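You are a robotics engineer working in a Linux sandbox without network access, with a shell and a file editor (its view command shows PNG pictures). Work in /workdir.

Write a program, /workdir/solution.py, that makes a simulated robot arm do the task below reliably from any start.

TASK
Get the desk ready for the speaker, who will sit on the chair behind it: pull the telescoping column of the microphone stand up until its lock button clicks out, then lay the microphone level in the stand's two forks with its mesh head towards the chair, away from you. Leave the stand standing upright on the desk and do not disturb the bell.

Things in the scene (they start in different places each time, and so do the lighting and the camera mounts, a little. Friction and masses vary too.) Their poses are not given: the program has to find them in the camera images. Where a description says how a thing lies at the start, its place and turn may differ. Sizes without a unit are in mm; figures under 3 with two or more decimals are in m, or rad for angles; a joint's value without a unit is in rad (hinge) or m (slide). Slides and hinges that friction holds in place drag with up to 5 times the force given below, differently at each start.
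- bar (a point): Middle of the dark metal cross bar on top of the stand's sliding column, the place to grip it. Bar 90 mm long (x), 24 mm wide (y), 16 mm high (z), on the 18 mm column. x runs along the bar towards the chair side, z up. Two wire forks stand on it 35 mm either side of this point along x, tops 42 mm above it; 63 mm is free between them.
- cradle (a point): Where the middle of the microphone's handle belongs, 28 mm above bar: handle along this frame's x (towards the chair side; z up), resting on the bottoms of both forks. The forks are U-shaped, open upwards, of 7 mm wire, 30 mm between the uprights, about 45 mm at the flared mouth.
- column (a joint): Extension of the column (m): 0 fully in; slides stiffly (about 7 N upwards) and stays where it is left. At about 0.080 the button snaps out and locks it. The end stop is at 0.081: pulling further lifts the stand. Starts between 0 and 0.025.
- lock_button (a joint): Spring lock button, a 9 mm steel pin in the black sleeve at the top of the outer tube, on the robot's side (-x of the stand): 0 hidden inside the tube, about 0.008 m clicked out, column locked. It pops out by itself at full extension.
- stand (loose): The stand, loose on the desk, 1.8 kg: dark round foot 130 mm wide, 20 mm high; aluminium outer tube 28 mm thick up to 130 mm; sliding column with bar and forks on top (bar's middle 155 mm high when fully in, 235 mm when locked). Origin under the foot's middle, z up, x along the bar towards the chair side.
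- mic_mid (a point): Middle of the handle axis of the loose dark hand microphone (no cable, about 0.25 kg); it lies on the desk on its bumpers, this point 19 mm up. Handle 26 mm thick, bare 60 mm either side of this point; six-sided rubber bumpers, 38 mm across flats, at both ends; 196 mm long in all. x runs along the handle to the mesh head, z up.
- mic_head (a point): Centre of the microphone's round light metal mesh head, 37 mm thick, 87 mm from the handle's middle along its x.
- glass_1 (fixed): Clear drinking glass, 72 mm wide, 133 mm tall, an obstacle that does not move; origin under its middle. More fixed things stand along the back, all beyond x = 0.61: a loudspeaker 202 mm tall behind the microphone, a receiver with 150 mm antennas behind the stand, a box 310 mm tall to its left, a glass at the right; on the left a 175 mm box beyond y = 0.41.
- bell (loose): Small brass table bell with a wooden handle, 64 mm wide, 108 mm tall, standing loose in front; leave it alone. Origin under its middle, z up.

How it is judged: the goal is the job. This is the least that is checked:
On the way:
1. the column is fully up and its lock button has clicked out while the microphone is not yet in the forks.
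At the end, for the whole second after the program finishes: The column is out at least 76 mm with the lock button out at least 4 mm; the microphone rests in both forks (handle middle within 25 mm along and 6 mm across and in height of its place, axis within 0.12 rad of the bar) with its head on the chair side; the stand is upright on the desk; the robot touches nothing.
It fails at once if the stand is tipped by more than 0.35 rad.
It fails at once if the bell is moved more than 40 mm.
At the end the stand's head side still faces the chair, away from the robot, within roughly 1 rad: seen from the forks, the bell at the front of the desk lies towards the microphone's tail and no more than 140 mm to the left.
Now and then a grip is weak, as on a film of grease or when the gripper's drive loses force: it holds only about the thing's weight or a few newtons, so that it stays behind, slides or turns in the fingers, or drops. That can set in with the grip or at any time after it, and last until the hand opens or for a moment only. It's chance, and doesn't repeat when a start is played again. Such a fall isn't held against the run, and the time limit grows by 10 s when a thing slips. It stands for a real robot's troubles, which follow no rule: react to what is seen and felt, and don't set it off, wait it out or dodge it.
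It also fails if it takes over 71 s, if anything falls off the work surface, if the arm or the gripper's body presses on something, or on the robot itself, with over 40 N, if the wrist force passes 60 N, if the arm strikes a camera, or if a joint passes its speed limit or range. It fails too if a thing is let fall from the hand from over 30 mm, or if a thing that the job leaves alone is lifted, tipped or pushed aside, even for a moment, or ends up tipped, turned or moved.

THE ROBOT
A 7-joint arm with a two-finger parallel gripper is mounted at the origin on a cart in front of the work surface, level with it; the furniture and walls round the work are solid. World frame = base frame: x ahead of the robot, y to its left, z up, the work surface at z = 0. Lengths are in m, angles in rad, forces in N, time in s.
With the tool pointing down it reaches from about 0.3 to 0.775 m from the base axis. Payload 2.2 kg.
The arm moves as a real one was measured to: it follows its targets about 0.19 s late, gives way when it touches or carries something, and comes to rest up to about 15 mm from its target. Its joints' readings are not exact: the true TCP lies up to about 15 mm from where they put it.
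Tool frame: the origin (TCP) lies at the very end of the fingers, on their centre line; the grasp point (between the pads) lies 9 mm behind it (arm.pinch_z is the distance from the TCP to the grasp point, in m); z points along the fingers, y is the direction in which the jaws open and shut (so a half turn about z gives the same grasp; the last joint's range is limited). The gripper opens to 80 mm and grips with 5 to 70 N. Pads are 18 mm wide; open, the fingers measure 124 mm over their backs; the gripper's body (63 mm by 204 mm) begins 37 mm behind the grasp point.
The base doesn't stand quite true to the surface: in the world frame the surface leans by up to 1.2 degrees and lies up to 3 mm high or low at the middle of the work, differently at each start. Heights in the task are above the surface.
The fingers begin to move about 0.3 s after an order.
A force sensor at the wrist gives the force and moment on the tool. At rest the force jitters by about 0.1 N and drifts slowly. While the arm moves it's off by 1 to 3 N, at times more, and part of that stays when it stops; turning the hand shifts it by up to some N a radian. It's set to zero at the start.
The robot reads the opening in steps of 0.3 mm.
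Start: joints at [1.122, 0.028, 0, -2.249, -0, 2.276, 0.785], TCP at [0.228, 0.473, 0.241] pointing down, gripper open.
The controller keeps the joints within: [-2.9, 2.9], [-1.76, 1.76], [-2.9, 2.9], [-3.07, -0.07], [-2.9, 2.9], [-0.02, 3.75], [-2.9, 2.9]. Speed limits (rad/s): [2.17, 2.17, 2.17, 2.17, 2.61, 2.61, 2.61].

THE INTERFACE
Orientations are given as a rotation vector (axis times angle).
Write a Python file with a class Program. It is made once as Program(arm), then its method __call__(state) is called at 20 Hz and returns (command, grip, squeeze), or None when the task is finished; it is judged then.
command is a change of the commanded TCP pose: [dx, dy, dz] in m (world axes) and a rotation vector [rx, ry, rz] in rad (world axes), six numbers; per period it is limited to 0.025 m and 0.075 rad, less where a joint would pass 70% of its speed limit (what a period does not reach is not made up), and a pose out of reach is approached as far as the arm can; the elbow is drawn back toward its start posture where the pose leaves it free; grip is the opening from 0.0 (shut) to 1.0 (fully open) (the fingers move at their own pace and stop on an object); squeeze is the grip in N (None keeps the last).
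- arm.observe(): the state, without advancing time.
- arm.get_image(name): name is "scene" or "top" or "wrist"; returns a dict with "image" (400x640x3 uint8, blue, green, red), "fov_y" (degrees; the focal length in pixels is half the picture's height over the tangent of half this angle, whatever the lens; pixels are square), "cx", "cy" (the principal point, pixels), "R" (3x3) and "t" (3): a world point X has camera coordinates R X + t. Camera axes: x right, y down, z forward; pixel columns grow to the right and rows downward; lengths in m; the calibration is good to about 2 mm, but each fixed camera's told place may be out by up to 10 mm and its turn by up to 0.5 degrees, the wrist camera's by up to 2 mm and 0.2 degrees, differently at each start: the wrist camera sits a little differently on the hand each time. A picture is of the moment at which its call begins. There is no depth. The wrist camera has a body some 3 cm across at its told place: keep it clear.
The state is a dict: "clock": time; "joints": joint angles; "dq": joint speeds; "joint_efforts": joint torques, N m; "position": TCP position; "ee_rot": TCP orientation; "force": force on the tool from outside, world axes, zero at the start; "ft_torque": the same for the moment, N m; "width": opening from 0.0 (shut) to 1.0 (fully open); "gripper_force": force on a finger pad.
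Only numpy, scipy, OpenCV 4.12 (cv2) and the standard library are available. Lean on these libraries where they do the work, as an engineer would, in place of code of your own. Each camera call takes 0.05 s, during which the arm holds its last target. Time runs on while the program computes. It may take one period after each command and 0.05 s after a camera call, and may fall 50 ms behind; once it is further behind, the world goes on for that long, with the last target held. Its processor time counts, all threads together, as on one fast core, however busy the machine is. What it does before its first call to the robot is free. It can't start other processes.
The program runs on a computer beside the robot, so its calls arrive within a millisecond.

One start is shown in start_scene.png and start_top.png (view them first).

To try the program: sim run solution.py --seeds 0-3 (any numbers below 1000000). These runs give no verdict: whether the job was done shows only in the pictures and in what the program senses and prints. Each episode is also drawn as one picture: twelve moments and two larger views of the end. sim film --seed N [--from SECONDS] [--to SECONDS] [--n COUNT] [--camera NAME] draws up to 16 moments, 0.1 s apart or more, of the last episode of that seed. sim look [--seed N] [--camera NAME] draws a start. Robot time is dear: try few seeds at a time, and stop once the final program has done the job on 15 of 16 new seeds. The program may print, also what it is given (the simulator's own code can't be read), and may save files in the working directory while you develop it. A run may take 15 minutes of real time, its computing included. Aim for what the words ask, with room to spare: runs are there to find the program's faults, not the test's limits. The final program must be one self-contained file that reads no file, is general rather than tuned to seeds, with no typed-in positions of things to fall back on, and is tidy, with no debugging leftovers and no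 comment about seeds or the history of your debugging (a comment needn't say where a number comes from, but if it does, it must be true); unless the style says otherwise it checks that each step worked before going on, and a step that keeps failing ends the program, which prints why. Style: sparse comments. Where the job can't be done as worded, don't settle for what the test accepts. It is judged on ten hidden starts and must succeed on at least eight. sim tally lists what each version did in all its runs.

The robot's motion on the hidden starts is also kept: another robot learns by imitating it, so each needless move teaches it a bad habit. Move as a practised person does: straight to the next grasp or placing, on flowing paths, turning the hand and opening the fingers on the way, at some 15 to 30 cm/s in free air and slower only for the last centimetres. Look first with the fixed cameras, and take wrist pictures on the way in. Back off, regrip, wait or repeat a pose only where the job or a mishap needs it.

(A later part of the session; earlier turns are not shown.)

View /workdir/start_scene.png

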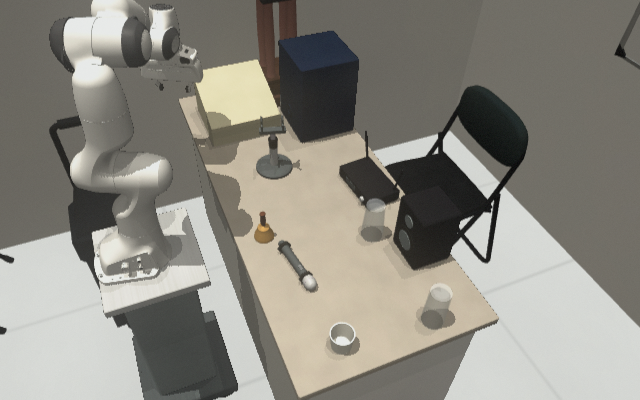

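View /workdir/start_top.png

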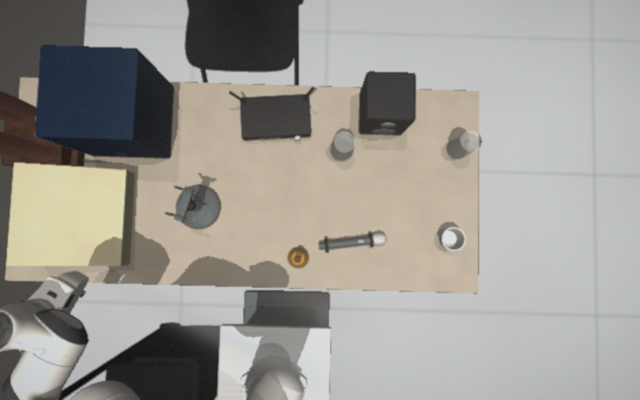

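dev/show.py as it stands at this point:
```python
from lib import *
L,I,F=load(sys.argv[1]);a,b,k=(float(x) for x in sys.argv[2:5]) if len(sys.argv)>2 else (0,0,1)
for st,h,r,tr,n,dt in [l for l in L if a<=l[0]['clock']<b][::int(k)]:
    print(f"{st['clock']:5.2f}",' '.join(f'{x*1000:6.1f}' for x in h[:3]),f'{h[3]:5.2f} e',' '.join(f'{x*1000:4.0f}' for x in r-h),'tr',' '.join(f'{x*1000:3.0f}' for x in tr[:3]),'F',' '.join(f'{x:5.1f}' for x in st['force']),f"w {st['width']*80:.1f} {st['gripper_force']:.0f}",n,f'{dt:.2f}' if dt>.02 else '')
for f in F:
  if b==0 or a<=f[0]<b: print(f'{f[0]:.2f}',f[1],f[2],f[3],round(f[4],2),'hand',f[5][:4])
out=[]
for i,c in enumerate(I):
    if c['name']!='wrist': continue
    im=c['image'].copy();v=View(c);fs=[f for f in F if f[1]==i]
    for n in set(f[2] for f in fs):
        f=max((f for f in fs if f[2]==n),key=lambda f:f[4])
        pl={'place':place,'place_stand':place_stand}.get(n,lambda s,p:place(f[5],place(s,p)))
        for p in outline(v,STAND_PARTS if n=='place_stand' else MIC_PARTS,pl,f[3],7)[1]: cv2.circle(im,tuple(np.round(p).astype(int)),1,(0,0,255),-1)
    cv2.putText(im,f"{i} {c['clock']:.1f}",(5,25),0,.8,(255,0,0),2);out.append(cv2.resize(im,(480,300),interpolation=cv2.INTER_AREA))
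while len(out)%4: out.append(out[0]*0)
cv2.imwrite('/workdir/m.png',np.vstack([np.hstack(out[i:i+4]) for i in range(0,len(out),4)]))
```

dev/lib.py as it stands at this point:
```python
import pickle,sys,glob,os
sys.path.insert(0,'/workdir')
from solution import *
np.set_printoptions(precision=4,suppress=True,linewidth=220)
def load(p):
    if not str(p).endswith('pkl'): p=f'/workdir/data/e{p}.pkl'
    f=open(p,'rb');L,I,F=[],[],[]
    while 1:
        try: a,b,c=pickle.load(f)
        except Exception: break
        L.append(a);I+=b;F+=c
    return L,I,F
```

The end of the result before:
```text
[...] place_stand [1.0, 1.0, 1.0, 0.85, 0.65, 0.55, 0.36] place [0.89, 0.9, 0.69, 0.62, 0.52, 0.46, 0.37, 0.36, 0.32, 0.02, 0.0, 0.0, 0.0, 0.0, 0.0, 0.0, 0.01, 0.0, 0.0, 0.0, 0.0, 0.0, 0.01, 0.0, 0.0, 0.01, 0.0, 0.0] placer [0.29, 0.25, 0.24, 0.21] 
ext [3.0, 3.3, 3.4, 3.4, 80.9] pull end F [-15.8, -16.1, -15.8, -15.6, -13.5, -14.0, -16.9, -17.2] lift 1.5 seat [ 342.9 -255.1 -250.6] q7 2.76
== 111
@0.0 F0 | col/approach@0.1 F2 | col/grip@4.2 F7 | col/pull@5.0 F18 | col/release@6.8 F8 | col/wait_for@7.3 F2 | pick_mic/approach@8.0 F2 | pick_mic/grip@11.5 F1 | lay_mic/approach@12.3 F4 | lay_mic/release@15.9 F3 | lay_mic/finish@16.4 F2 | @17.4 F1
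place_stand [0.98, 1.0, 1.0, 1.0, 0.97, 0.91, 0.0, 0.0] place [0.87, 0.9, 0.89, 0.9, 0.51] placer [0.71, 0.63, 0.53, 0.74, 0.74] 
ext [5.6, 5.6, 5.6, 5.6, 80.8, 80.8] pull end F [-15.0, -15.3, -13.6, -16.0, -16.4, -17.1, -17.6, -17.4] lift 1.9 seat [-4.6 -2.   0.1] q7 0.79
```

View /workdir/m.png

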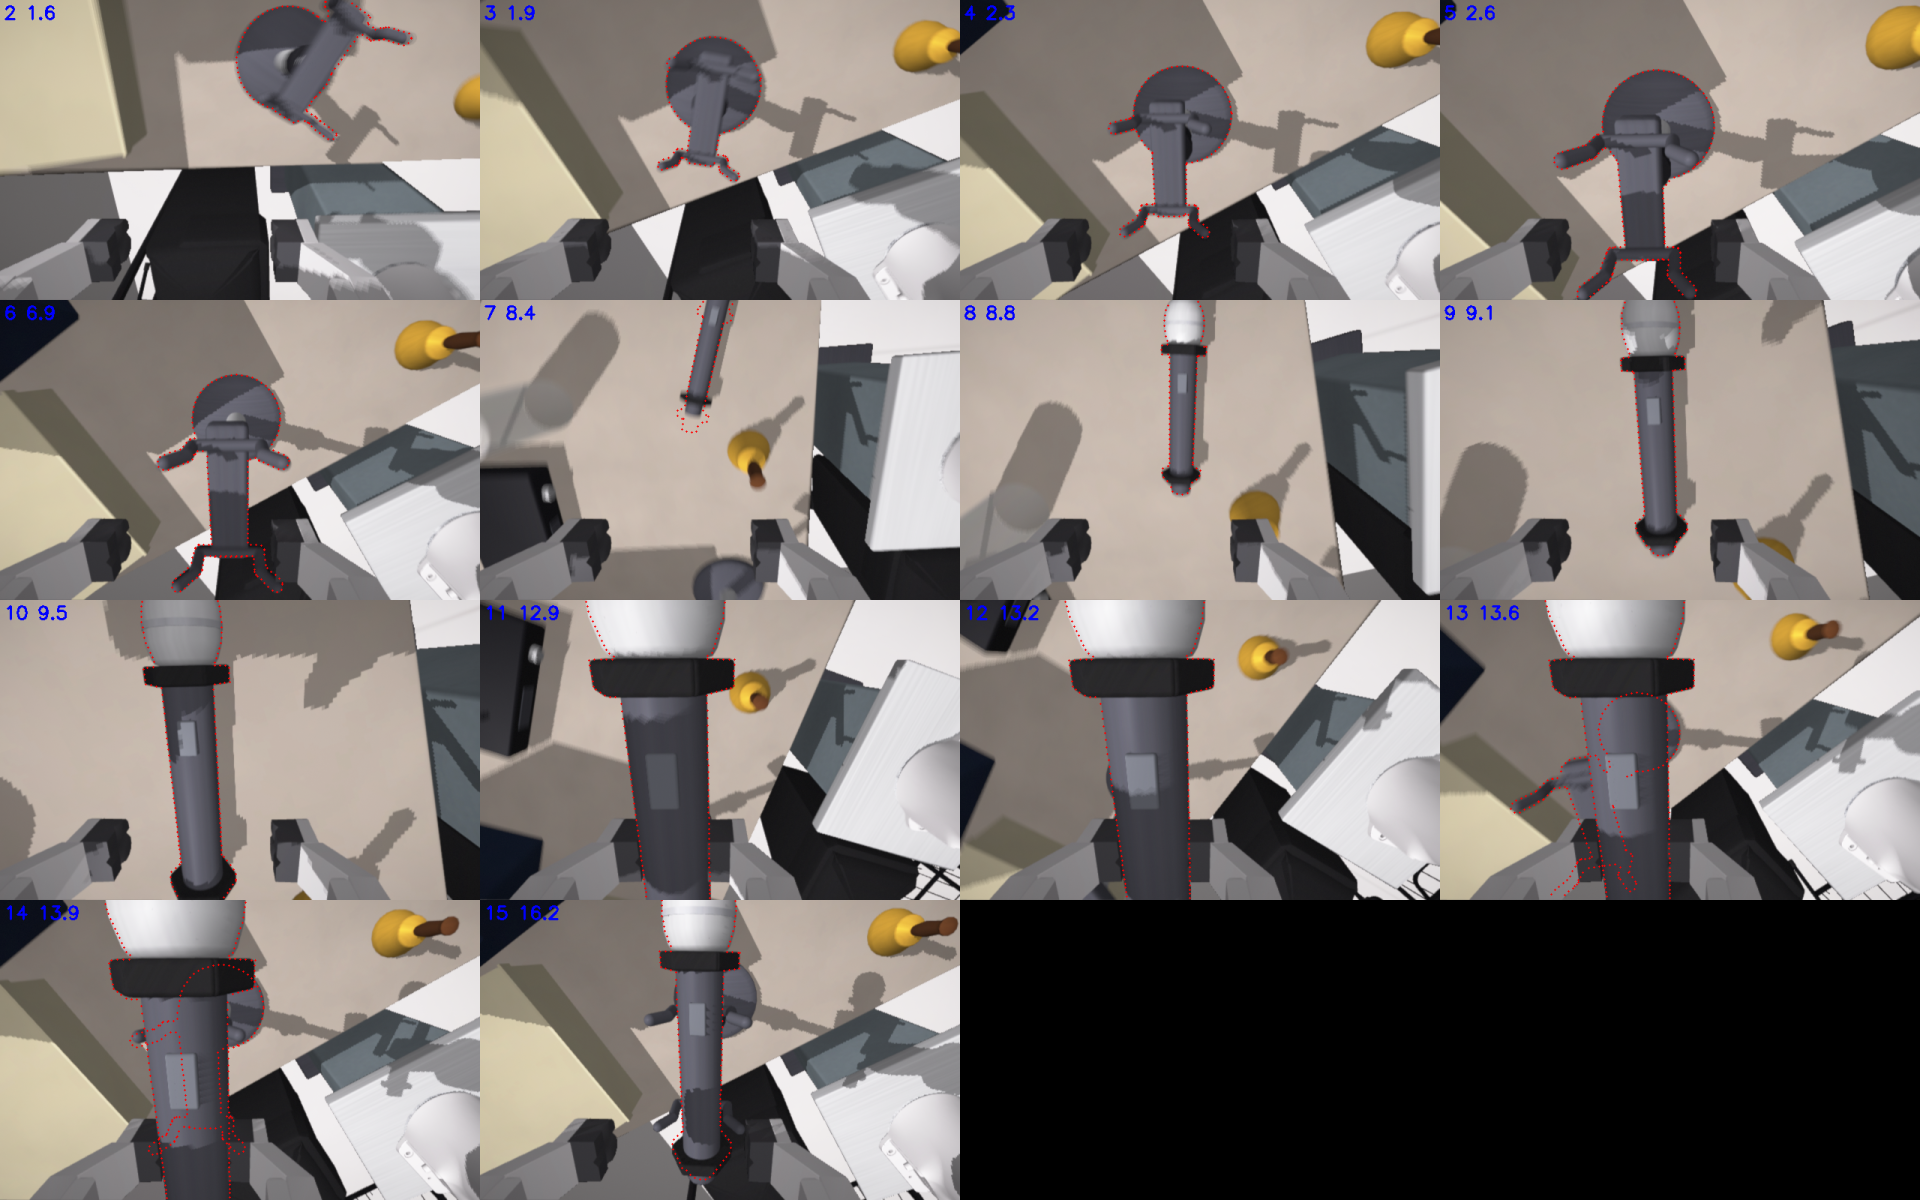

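```bash
cd /workdir; python3 dev/show.py 13 11.2 13.2 2 | cut -c1-160; python3 dev/show.py 58 8.6 14.8 3 | cut -c1-160; python3 -c "
import cv2;cv2.imwrite('m.png',cv2.imread('m.png')[:1500])"
```

View /workdir/m.png

View /workdir/pics/film_30_58.png

```text
11.20  481.2 -366.7   59.1  1.16 e    5   -2  -19    7    1  -18 tr  -0  -0  -0 F   0.6   0.1  -0.1 w 60.1 0 pick_mic/approach 
11.30  481.6 -365.7   52.4  1.16 e    5   -2  -23    7    2  -16 tr  -0  -0  -0 F   0.5   0.6   1.0 w 60.1 0 pick_mic/approach 
11.40  481.6 -364.5   44.0  1.16 e    6   -2  -22    7    3  -15 tr  -0  -1  -0 F   0.4   0.1   0.4 w 60.1 0 pick_mic/approach 
11.50  481.7 -363.2   34.4  1.16 e    6   -3  -18    7    5  -14 tr  -0  -1  -0 F  -0.1   0.5  -0.5 w 60.1 0 pick_mic/approach 
11.60  481.9 -362.5   25.7  1.16 e    6   -4  -12    6    6  -14 tr   0  -1  -1 F   0.1   0.3  -0.3 w 60.1 0 pick_mic/approach 
11.70  482.3 -362.3   19.2  1.16 e    5   -4   -6    6    7  -15 tr   1  -1  -1 F   0.1  -0.2  -0.4 w 60.1 0 pick_mic/approach 
11.80  483.0 -362.7   15.8  1.16 e    5   -4   -3    7    9  -14 tr   1  -2  -1 F  -0.1   0.0  -0.2 w 60.1 0 pick_mic/grip/wait_for 
11.90  484.0 -363.3   14.8  1.16 e    4   -3   -2    8   11  -12 tr   2  -3  -2 F   0.4  -0.0  -0.0 w 60.1 0 pick_mic/grip 
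12.00  485.2 -364.0   15.2  1.16 e    2   -3   -2    9   12   -9 tr   3  -3  -2 F   0.5   0.1  -0.2 w 60.1 0 pick_mic/grip 
12.10  486.3 -364.7   15.7  1.16 e    1   -2   -2    9   13   -5 tr   3  -4  -3 F   0.5  -0.0  -0.2 w 60.1 0 pick_mic/grip 
12.20  487.0 -365.3   15.8  1.16 e    1   -1   -3    6   12   -3 tr   3  -4  -3 F   0.3   0.2   0.2 w 60.1 0 pick_mic/grip 
12.30  487.3 -365.7   15.5  1.16 e    0   -1   -2    2   10   -1 tr   3  -4  -4 F   0.1  -0.0   0.2 w 53.8 0 pick_mic/grip 
12.40  487.4 -366.1   14.9  1.17 e    0   -1   -2   -2    8   -0 tr   3  -4  -4 F   0.2   0.3   0.3 w 44.5 0 pick_mic/grip 
12.50  487.4 -366.4   14.2  1.17 e    0   -0   -1   -5    6    0 tr   3  -4  -4 F   0.3   0.3   0.1 w 34.4 0 pick_mic/grip 
12.60  487.2 -366.6   13.7  1.18 e    0   -0   -0   -9    5   -0 tr   3  -4  -4 F  -3.1   4.9   9.0 w 25.1 45 pick_mic/grip 
12.70  487.2 -366.6   13.7  1.18 e    0   -0   -0  -10    5   -0 tr   3  -4  -4 F  -4.0   3.6   6.8 w 24.9 45 lay_mic/approach 
12.80  487.2 -366.6   13.7  1.18 e    0   -0    2  -10    4   -1 tr   3  -4  -4 F  -3.5   3.3   6.4 w 24.9 45 lay_mic/approach 
12.90  487.2 -366.6   13.7  1.18 e    0   -0   11   -9    4   -1 tr   4  -4  -4 F  -2.7   2.7   3.8 w 24.9 45 lay_mic/approach 
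13.00  487.5 -366.9   14.1  1.18 e    0    0   27  -10    2   -1 tr   4  -4  -4 F   0.2   0.6  -2.4 w 24.9 45 lay_mic/approach 
13.10  489.1 -368.3   16.9  1.18 e   -1    4   47  -18   -2    4 tr   4  -4  -4 F   0.1  -0.4  -3.7 w 24.9 45 lay_mic/approach 
 8.61  571.1  -97.4  327.3  0.89 e   29  -41   -2  240   61  -44 tr  -1   1  -0 F  -0.2  -0.6   0.8 w 45.0 0 pick_mic/approach 
 8.76  589.2 -127.6  326.3  1.07 e   28  -42  -12  240   64  -40 tr  -1   1  -0 F  -0.5  -0.1   1.3 w 45.0 0 pick_mic/approach 
 8.91  607.0 -158.3  319.5  1.24 e   28  -41  -33  240   62  -31 tr  -1   1  -0 F   0.3  -0.3   1.8 w 45.0 0 pick_mic/approach 
 9.06  623.8 -190.6  299.1  1.42 e   27  -37  -50  225   43  -24 tr  -1   1  -0 F   0.2  -0.0   2.0 w 45.0 0 pick_mic/approach 0.03
 9.26  639.6 -226.0  253.4  1.60 e   21  -23  -49  140   22  -28 tr  -1   1  -0 F   0.4  -0.7   0.4 w 45.0 0 pick_mic/approach 
 9.41  647.5 -242.8  217.0  1.70 e   10  -15  -51   50   11  -23 tr  -1   1  -0 F   0.4   0.4   1.3 w 45.0 0 pick_mic/approach 
 9.61  646.7 -257.5  166.6  1.74 e    8   -2  -46   10    6  -27 tr  -1   1  -0 F  -0.1   0.3  -0.0 w 45.0 0 pick_mic/approach 
 9.76  645.8 -258.1  133.2  1.74 e    9    1  -45    4    5  -27 tr  -1   1  -0 F   0.2   0.8   0.8 w 45.0 0 pick_mic/approach 
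 9.96  641.7 -257.7  106.6  1.75 e    3   -0   16   -4    6  -13 tr  -0   1   2 F  -0.1   0.8  -0.5 w 45.0 0 find_mic_again/finish 
10.11  641.7 -257.6  102.1  1.75 e    3   -0   36   -7    7  -19 tr   1   0   6 F  -7.7   1.6  -2.0 w 45.0 0 find_mic_again/finish 
10.26  641.8 -261.0  119.2  1.74 e    3    3   38    1    5  -17 tr   1   1   7 F  -8.0   0.9  -2.9 w 45.0 0 find_mic_again/finish 
10.41  648.3 -262.2  149.7  1.73 e   -4    4   10   10   -6    7 tr   1   1   7 F   0.7   1.0   1.1 w 45.0 0 find_mic_again/finish 
10.56  650.4 -261.5  168.0  1.73 e   -6    3   -8   14   -8   15 tr  -0   1   6 F   0.4   0.5   1.6 w 45.0 0 find_mic_again/finish 
10.81  649.1 -260.3  168.2  1.73 e   -5    2   -8   13   -6   12 tr  -2   2   4 F  -0.0   0.5   0.3 w 45.0 0 pick_mic/approach 0.03
11.01  647.5 -259.3  165.9  1.73 e   -1    8   -8   17   -4    5 tr  -2   2   2 F   0.6   0.5   0.7 w 45.0 0 pick_mic/approach 
11.16  647.3 -254.6  163.5  1.74 e    4   13  -12   18   -0   -3 tr  -3   2   2 F   0.6   0.1   0.3 w 45.0 0 pick_mic/approach 0.02
11.36  648.9 -241.6  156.6  1.76 e    4    1  -27   -5    7  -12 tr  -3   2   1 F   0.7   0.7   1.5 w 45.0 0 pick_mic/approach 
11.51  648.1 -237.9  142.6  1.77 e    4   -3  -43  -14   11  -23 tr  -3   2   1 F   0.6   0.3   1.6 w 45.0 0 pick_mic/approach 0.02
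11.71  645.3 -235.9  107.4  1.78 e    7   -5  -38  -23   14  -27 tr  -3   2   1 F   0.5   0.4   1.2 w 45.0 0 pick_mic/approach 
11.86  642.4 -234.8   80.3  1.78 e   10   -6  -26  -26   16  -29 tr  -2   2   1 F   0.6   0.2  -0.2 w 45.0 0 pick_mic/approach 
12.06  641.9 -235.3   56.0  1.78 e   11   -5  -19  -28   16  -31 tr  -2   2   1 F  -0.1   0.4   0.1 w 45.0 0 pick_mic/approach 
12.21  643.1 -235.9   45.1  1.78 e    9   -5  -23  -27   16  -30 tr  -2   2   1 F   0.2   0.7   1.0 w 45.0 0 pick_mic/approach 
12.41  643.6 -236.2   28.4  1.78 e    9   -4  -19  -26   16  -29 tr  -1   2   1 F   0.0   0.6   0.7 w 45.0 0 pick_mic/approach 
12.56  644.0 -236.6   17.2  1.78 e    8   -4  -11  -25   16  -28 tr  -0   1   0 F   0.2   0.2   0.4 w 45.0 0 pick_mic/approach 
12.71  644.9 -237.3    9.7  1.78 e    8   -3   -4  -24   15  -26 tr   1   1  -0 F  -1.4   1.9   4.4 w 45.0 2 pick_mic/grip/wait_for 
12.86  646.2 -237.9   10.2  1.77 e    6   -3   -5  -20   14  -22 tr   3  -0  -2 F   0.1   0.9   1.2 w 45.0 0 pick_mic/grip/wait_for 
13.01  648.4 -239.1    9.9  1.77 e    4   -2   -4  -15   10  -16 tr   4  -1  -3 F  -2.2   2.0   4.6 w 45.0 2 pick_mic/grip/wait_for 
13.16  649.2 -239.5   10.1  1.76 e    3   -1   -5   -9    8  -12 tr   5  -1  -4 F  -1.6   1.3   3.2 w 45.0 1 pick_mic/grip/wait_for 
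13.31  649.6 -239.7   10.0  1.76 e    3   -1   -4   -5    6   -9 tr   6  -2  -6 F  -2.9   2.0   5.0 w 45.0 2 pick_mic/grip/wait_for 
13.46  649.9 -239.9   10.0  1.76 e    3   -1   -4   -2    4   -7 tr   7  -2  -7 F  -4.2   2.7   6.5 w 45.0 3 pick_mic/grip/wait_for 
13.61  650.1 -240.0   10.0  1.76 e    2   -1   -4   -1    3   -6 tr   8  -2  -8 F  -5.2   3.0   7.7 w 45.0 3 pick_mic/grip/wait_for 
13.76  650.2 -240.0   10.0  1.75 e    2   -1   -4    1    3   -5 tr   8  -2 -10 F  -6.5   3.5   9.2 w 45.0 4 pick_mic/grip/wait_for 
13.91  650.2 -240.1    9.9  1.75 e    2   -1   -4    2    3   -4 tr   9  -2 -11 F  -7.4   3.7  10.1 w 45.0 5 pick_mic/grip 
14.06  650.2 -240.1    9.9  1.75 e    2   -1   -4    3    3   -4 tr  10  -3 -12 F  -8.2   4.0  11.2 w 45.0 5 pick_mic/grip 
14.21  650.5 -240.5    9.8  1.75 e    2   -0   -4    4    2   -2 tr  10  -3 -14 F  -5.0   1.7   7.6 w 43.0 3 pick_mic/grip 
14.36  652.9 -242.4    8.5  1.75 e   -0    2   -3    6   -4    6 tr  11  -3 -14 F   1.2   1.6   4.3 w 29.4 1 pick_mic/grip 
14.51  657.8 -242.6    8.3  1.75 e   -5    2   -3    8   -9   18 tr  10  -2 -15 F  -4.8   2.7  10.2 w 25.4 44 lay_mic/approach 
14.66  657.9 -242.7    8.3  1.75 e   -5    2    3    8   -9   18 tr   8  -2 -16 F  -4.7   2.6   9.9 w 25.4 44 lay_mic/approach 
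9.06 7 place [ 0.6556 -0.2762  0.0172  1.7451  0.0227 -0.0008] 0.89 hand [ 0.6238 -0.1906  0.2991  1.4162]
9.41 8 place [ 0.6546 -0.2719  0.0161  1.7479  0.0223 -0.0009] 0.9 hand [ 0.6475 -0.2428  0.217   1.6998]
9.76 9 place [ 0.6559 -0.2711  0.0132  1.7525  0.0181 -0.0007] 0.69 hand [ 0.6458 -0.2581  0.1332  1.7428]
10.81 12 place [ 0.6527 -0.2564  0.0102 -1.3868  0.026   0.    ] 0.62 hand [ 0.6491 -0.2603  0.1682  1.7286]
11.16 13 place [ 0.6533 -0.2565  0.0095 -1.3856  0.0246 -0.0002] 0.52 hand [ 0.6473 -0.2546  0.1635  1.7391]
11.51 14 place [ 0.6539 -0.2573  0.0098 -1.3849  0.0237  0.0011] 0.46 hand [ 0.6481 -0.2379  0.1426  1.769 ]
11.86 15 place [ 0.6548 -0.2554  0.0109 -1.3844  0.0133 -0.0015] 0.37 hand [ 0.6424 -0.2348  0.0803  1.7809]
12.21 16 place [ 0.6548 -0.2545  0.0124 -1.3765  0.0222 -0.0092] 0.36 hand [ 0.6431 -0.2359  0.0451  1.782 ]
```

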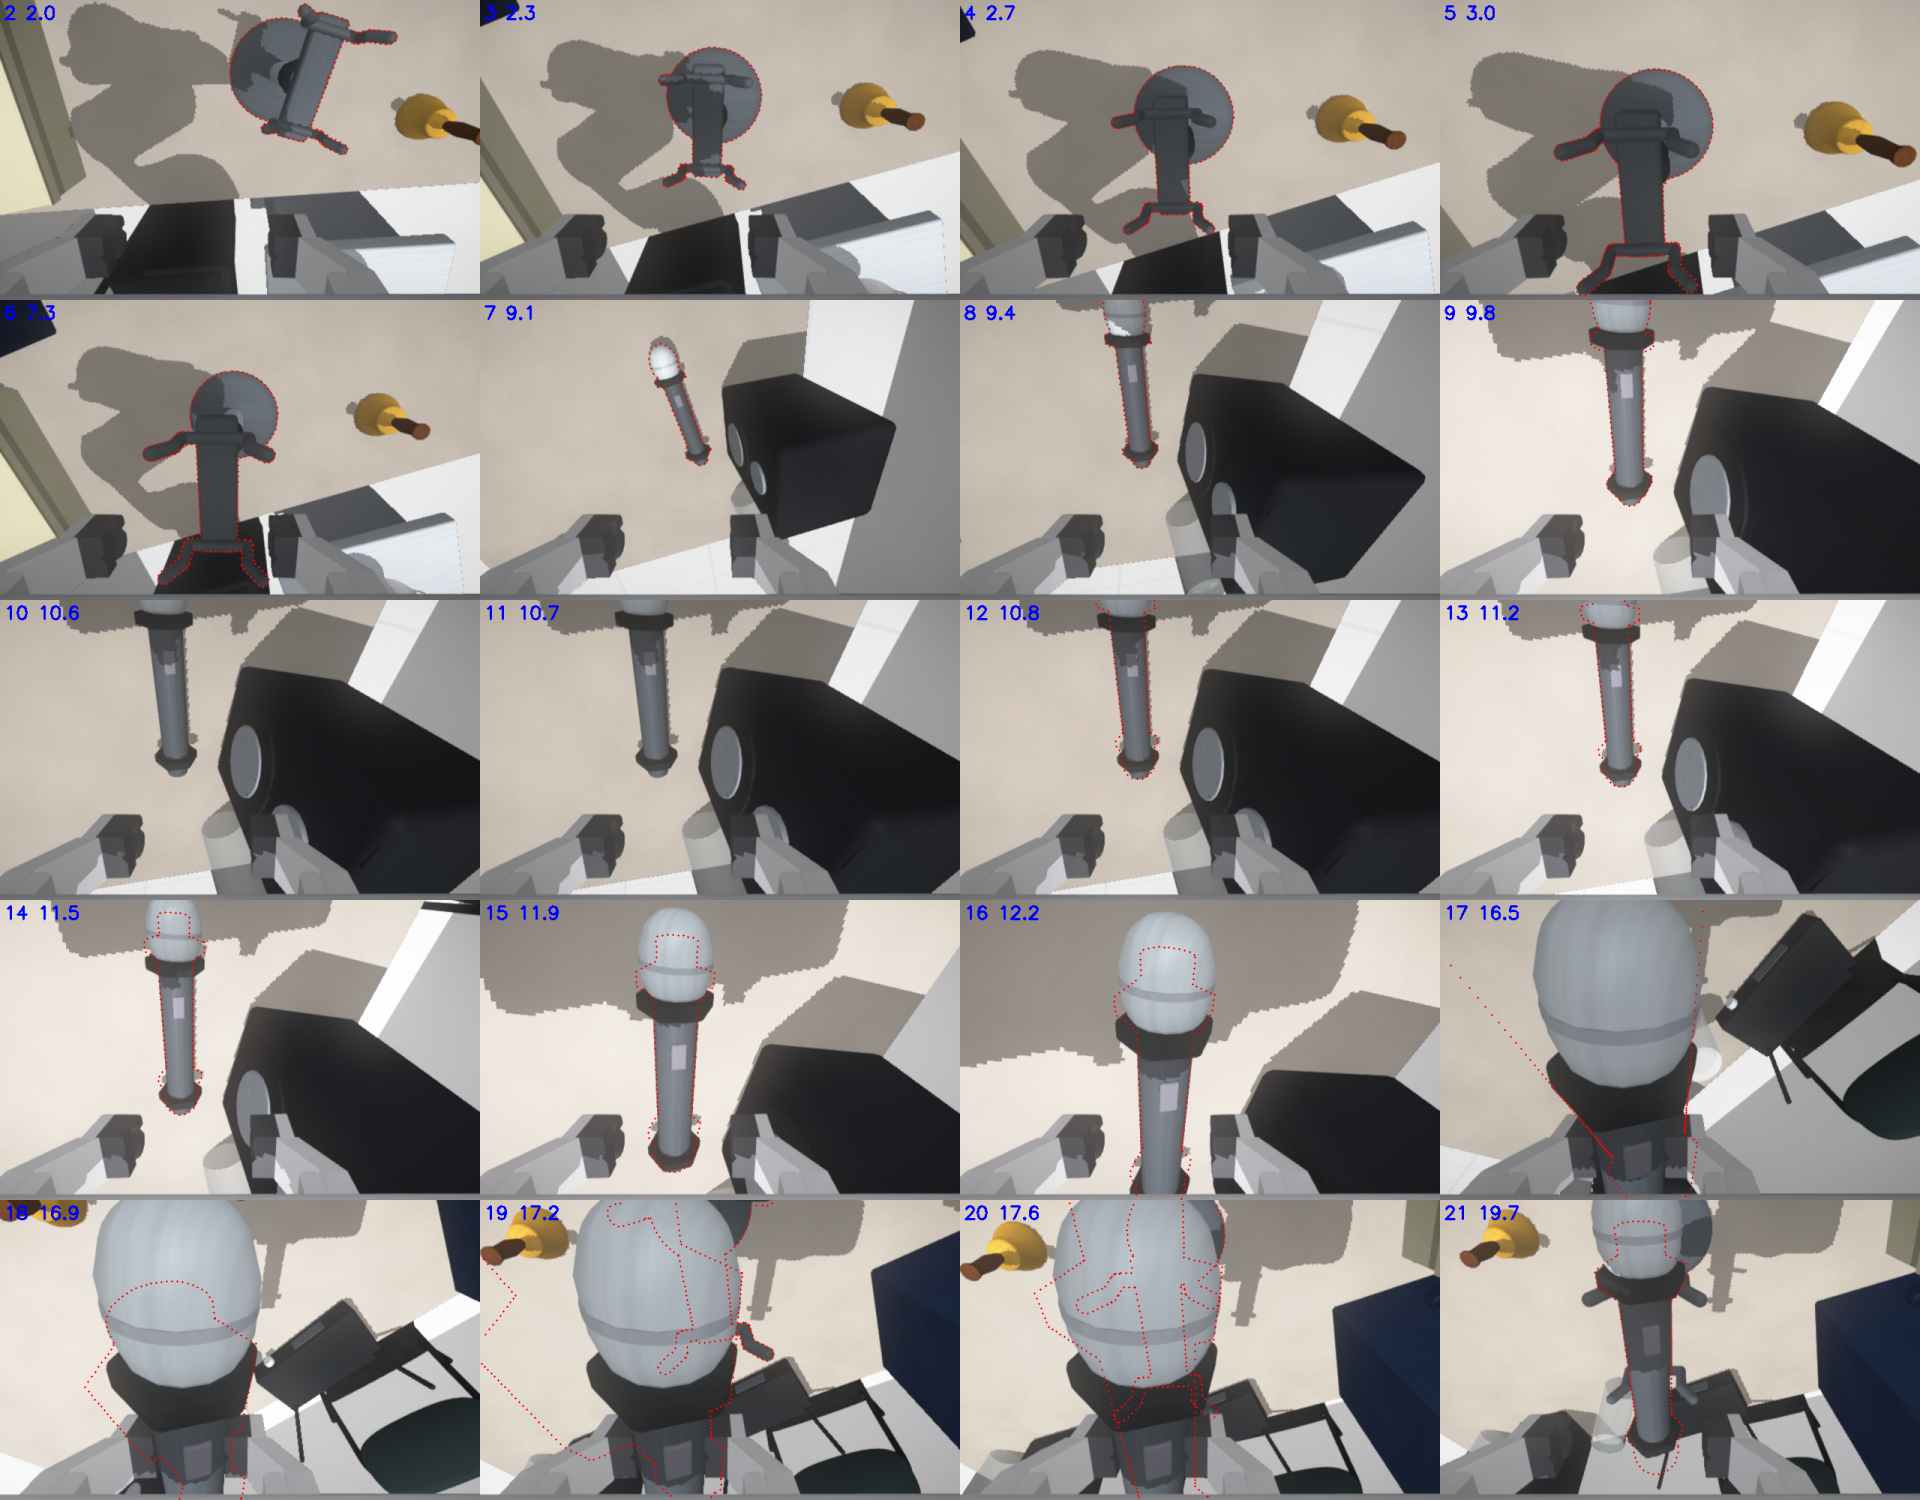

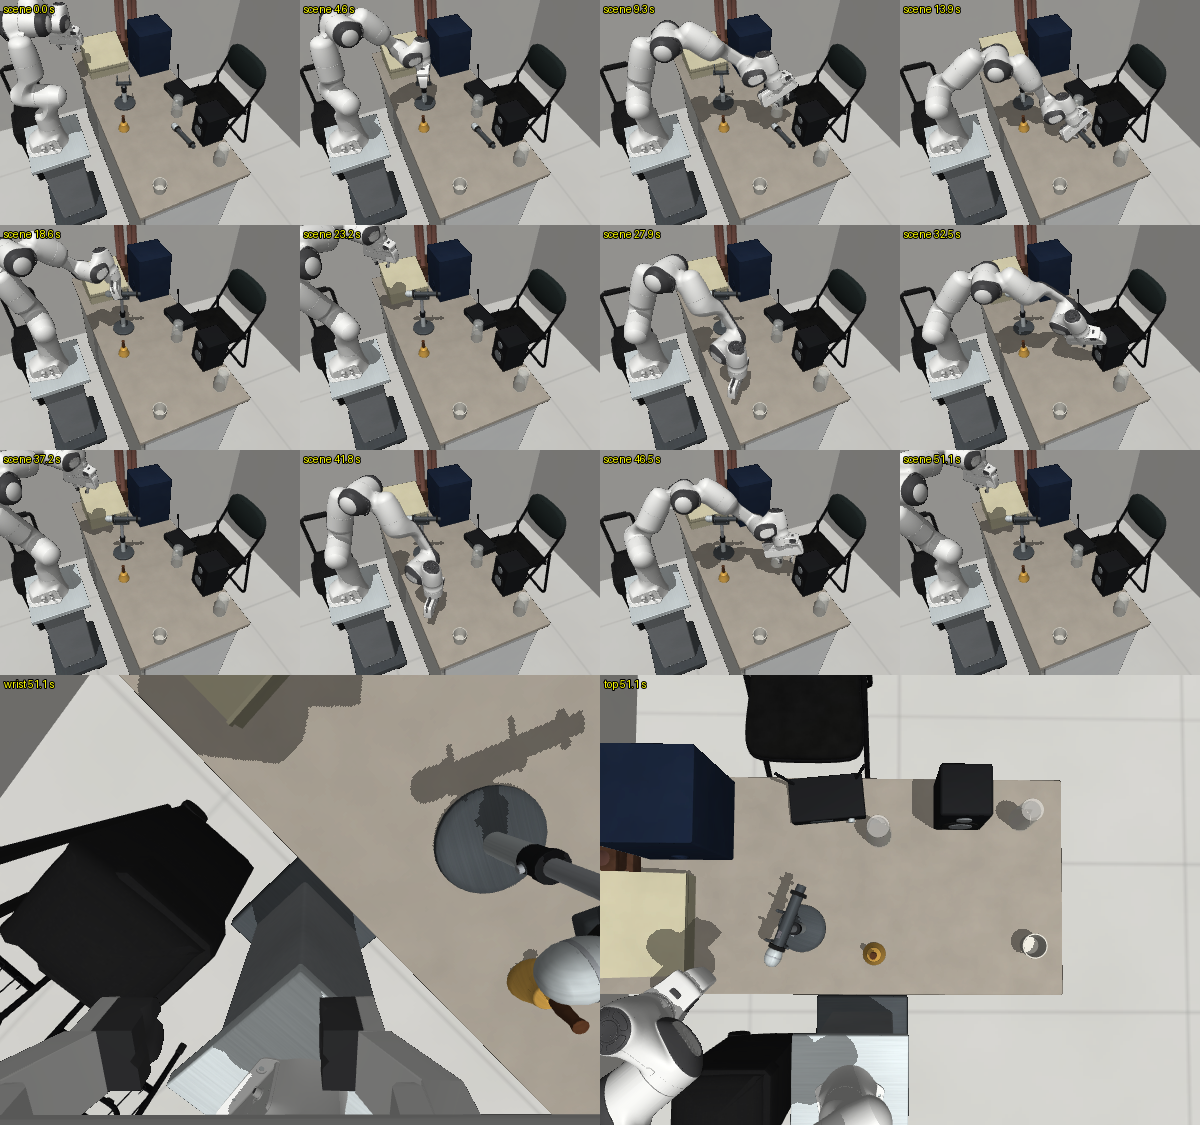

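```bash
cd /workdir; cat > dev/t7.py <<'E'
from lib import *
class A:
    pinch_z=.0088
    def __init__(s,d): s.d=d
    def get_image(s,n): return s.d[n]
out=[]
for s in [6,13,19,27,32,33,36,58,111,70,51,26]:
    p=Program(A(pickle.load(open(f'/workdir/data/c{s}.pkl','rb'))));p.survey();p.hand=p.stand[:6];p.mic=p.mapped_mic
    g=p.choose_grasp();print(s,np.array(g),p.room_for([g]),p.obstacles.clearance(p.stand[:6],HAND_POINTS,[p.obstacles.tall_box]),[round(float(h),2) for d,h in p.obstacles.prisms])
    H=np.max([(d<0)*h for d,h in p.obstacles.prisms],0);v=View(p.arm.d['top'])
    bg=np.dstack([plan_view(v,v.image[...,k].copy(),0.0) for k in range(3)])
    im=cv2.resize((.6*bg+.4*cv2.applyColorMap((H*800).clip(0,255).astype(np.uint8),cv2.COLORMAP_TURBO)).astype(np.uint8),None,fx=2,fy=2,interpolation=0)
    for q in np.vstack([place(p.mic_grasp(*g),HAND_POINTS),place(p.stand,HAND_POINTS)]): cv2.circle(im,tuple(((q[:2]-GRID[0,0])[::-1]/CELL*2+1).astype(int)),0,(255,255,255))
    im=im[::-1,::-1][:330].copy();cv2.putText(im,str(s),(5,320),0,.7,(255,255,255));out.append(im)
cv2.imwrite('/workdir/m.png',np.vstack([np.hstack(out[i:i+3]) for i in range(0,12,3)]))
if len(sys.argv)>1:
  L,I,F=load(58);used={f[1] for f in F}
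  for i,c in enumerate(I):
    if i not in used: print(i,c['name'],round(c['clock'],1),*find_mic(View(c,finger_parts(c['hand'],c['width']) if c['name']=='wrist' else ())))
E
python3 dev/t7.py 1
```

View /workdir/m.png

```text
6 [0.018 0.    0.3   0.3   0.   ] [0.0149] [0.045] [0.06, 0.12, 0.06, 0.14, 0.12, 0.21, 0.32, 0.28]
13 [0. 0. 0. 0. 0.] [0.1096] [-0.0119] [0.06, 0.12, 0.07, 0.12, 0.14, 0.21, 0.32, 0.28]
19 [0.  0.  0.  0.3 0. ] [0.0166] [0.0875] [0.06, 0.12, 0.06, 0.14, 0.11, 0.21, 0.32, 0.28]
27 [ 0.     -4.7124  0.      0.     -0.027 ] [-0.0085] [0.1057] [0.06, 0.12, 0.06, 0.14, 0.13, 0.21, 0.32, 0.28]
32 [0. 0. 0. 0. 0.] [0.0399] [0.2253] [0.06, 0.12, 0.06, 0.14, 0.12, 0.21, 0.32, 0.28]
33 [0. 0. 0. 0. 0.] [0.0447] [0.0503] [0.06, 0.12, 0.06, 0.14, 0.1, 0.21, 0.32, 0.28]
36 [ 0.     -3.1416  0.     -0.3     0.    ] [0.0239] [0.0914] [0.06, 0.12, 0.06, 0.11, 0.14, 0.21, 0.32, 0.28]
58 [ 0.018  0.     0.3   -0.3    0.   ] [-0.0139] [0.1638] [0.06, 0.12, 0.06, 0.14, 0.11, 0.21, 0.32, 0.28]
111 [ 0.018  0.     0.3   -0.3    0.   ] [0.0128] [0.0689] [0.06, 0.12, 0.07, 0.11, 0.14, 0.21, 0.32, 0.28]
70 [-0.018  0.    -0.3   -0.3    0.   ] [0.018] [0.0984] [0.06, 0.12, 0.06, 0.14, 0.11, 0.21, 0.32, 0.28]
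51 [0.     3.1416 0.     0.     0.    ] [0.0316] [0.078] [0.06, 0.12, 0.08, 0.12, 0.14, 0.21, 0.32, 0.28]
26 [0. 0. 0. 0. 0.] [0.0245] [0.2456] [0.06, 0.12, 0.06, 0.11, 0.14, 0.21, 0.32, 0.28]
0 top 0.0 [ 0.658  -0.264   0.019   1.7653  0.      0.    ] 1.159404
1 scene 0.0 [ 0.648  -0.267   0.019   1.7653  0.      0.    ] 1.2635761
10 wrist 10.6 [ 0.648  -0.252   0.019  -1.3663  0.      0.    ] 1.2457589
11 wrist 10.7 [ 0.648  -0.252   0.019  -1.3663  0.      0.    ] 1.2457846
22 wrist 20.1 [ 0.711  -0.576   0.019  -0.4291  0.      0.    ] 0.47558808
23 top 20.2 [ 0.501   0.15    0.019  -0.4091  0.      0.    ] 0.29428214
24 scene 20.3 [0.486  0.284  0.019  1.3017 0.     0.    ] 0.783998
25 wrist 22.8 [ 0.332  -0.353   0.019  -0.6981  0.      0.    ] 1.0709577
26 wrist 22.9 [ 0.327  -0.345   0.019  -0.6781  0.      0.    ] 1.0722219
27 wrist 23.0 [ 0.358  -0.367   0.019   2.4635  0.      0.    ] 1.0701066
28 wrist 23.1 [ 0.362  -0.374   0.019   2.2689  0.      0.    ] 0.9710312
29 wrist 23.2 [ 0.349  -0.358   0.019   2.4435  0.      0.    ] 1.0635712
30 wrist 23.3 [ 0.349  -0.355   0.019   2.4635  0.      0.    ] 1.0666528
39 wrist 29.8 [ 0.701  -0.239   0.019  -2.0644  0.      0.    ] 0.9127797
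40 wrist 29.9 [ 0.7    -0.257   0.019  -2.1989  0.      0.    ] 0.92670226
41 wrist 30.0 [ 0.687  -0.256   0.019  -2.1489  0.      0.    ] 0.8889076
42 wrist 30.1 [ 0.691  -0.255   0.019  -2.1989  0.      0.    ] 0.908767
45 wrist 32.9 [ 0.558  -0.257   0.019  -0.3491  0.      0.    ] 0.6702327
46 top 33.0 [0.446  0.173  0.019  2.8625 0.     0.    ] 0.43790373
47 scene 33.1 [0.486  0.29   0.019  1.1717 0.     0.    ] 0.7789657
48 wrist 36.6 [ 0.35   -0.34    0.019   2.4435  0.      0.    ] 1.0721356
49 wrist 36.7 [ 0.329  -0.316   0.019   2.2689  0.      0.    ] 0.96973014
50 wrist 36.8 [ 0.344  -0.324   0.019   2.4635  0.      0.    ] 1.0690583
51 wrist 36.9 [ 0.343  -0.323   0.019   2.4635  0.      0.    ] 1.0603728
60 wrist 43.3 [ 0.69   -0.227   0.019  -2.1689  0.      0.    ] 0.86329395
61 wrist 43.4 [ 0.689  -0.231   0.019  -2.2089  0.      0.    ] 0.8730598
63 wrist 46.0 [ 0.521  -0.495   0.019  -0.9527  0.      0.    ] 0.8189908
64 top 46.1 [0.447  0.172  0.019  2.8725 0.     0.    ] 0.4745315
65 scene 46.2 [0.483  0.285  0.019  1.2417 0.     0.    ] 0.8021292
66 wrist 49.6 [ 0.359  -0.386   0.019   2.4735  0.      0.    ] 1.0721011
67 wrist 49.7 [ 0.357  -0.384   0.019   2.4735  0.      0.    ] 1.0730247
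```

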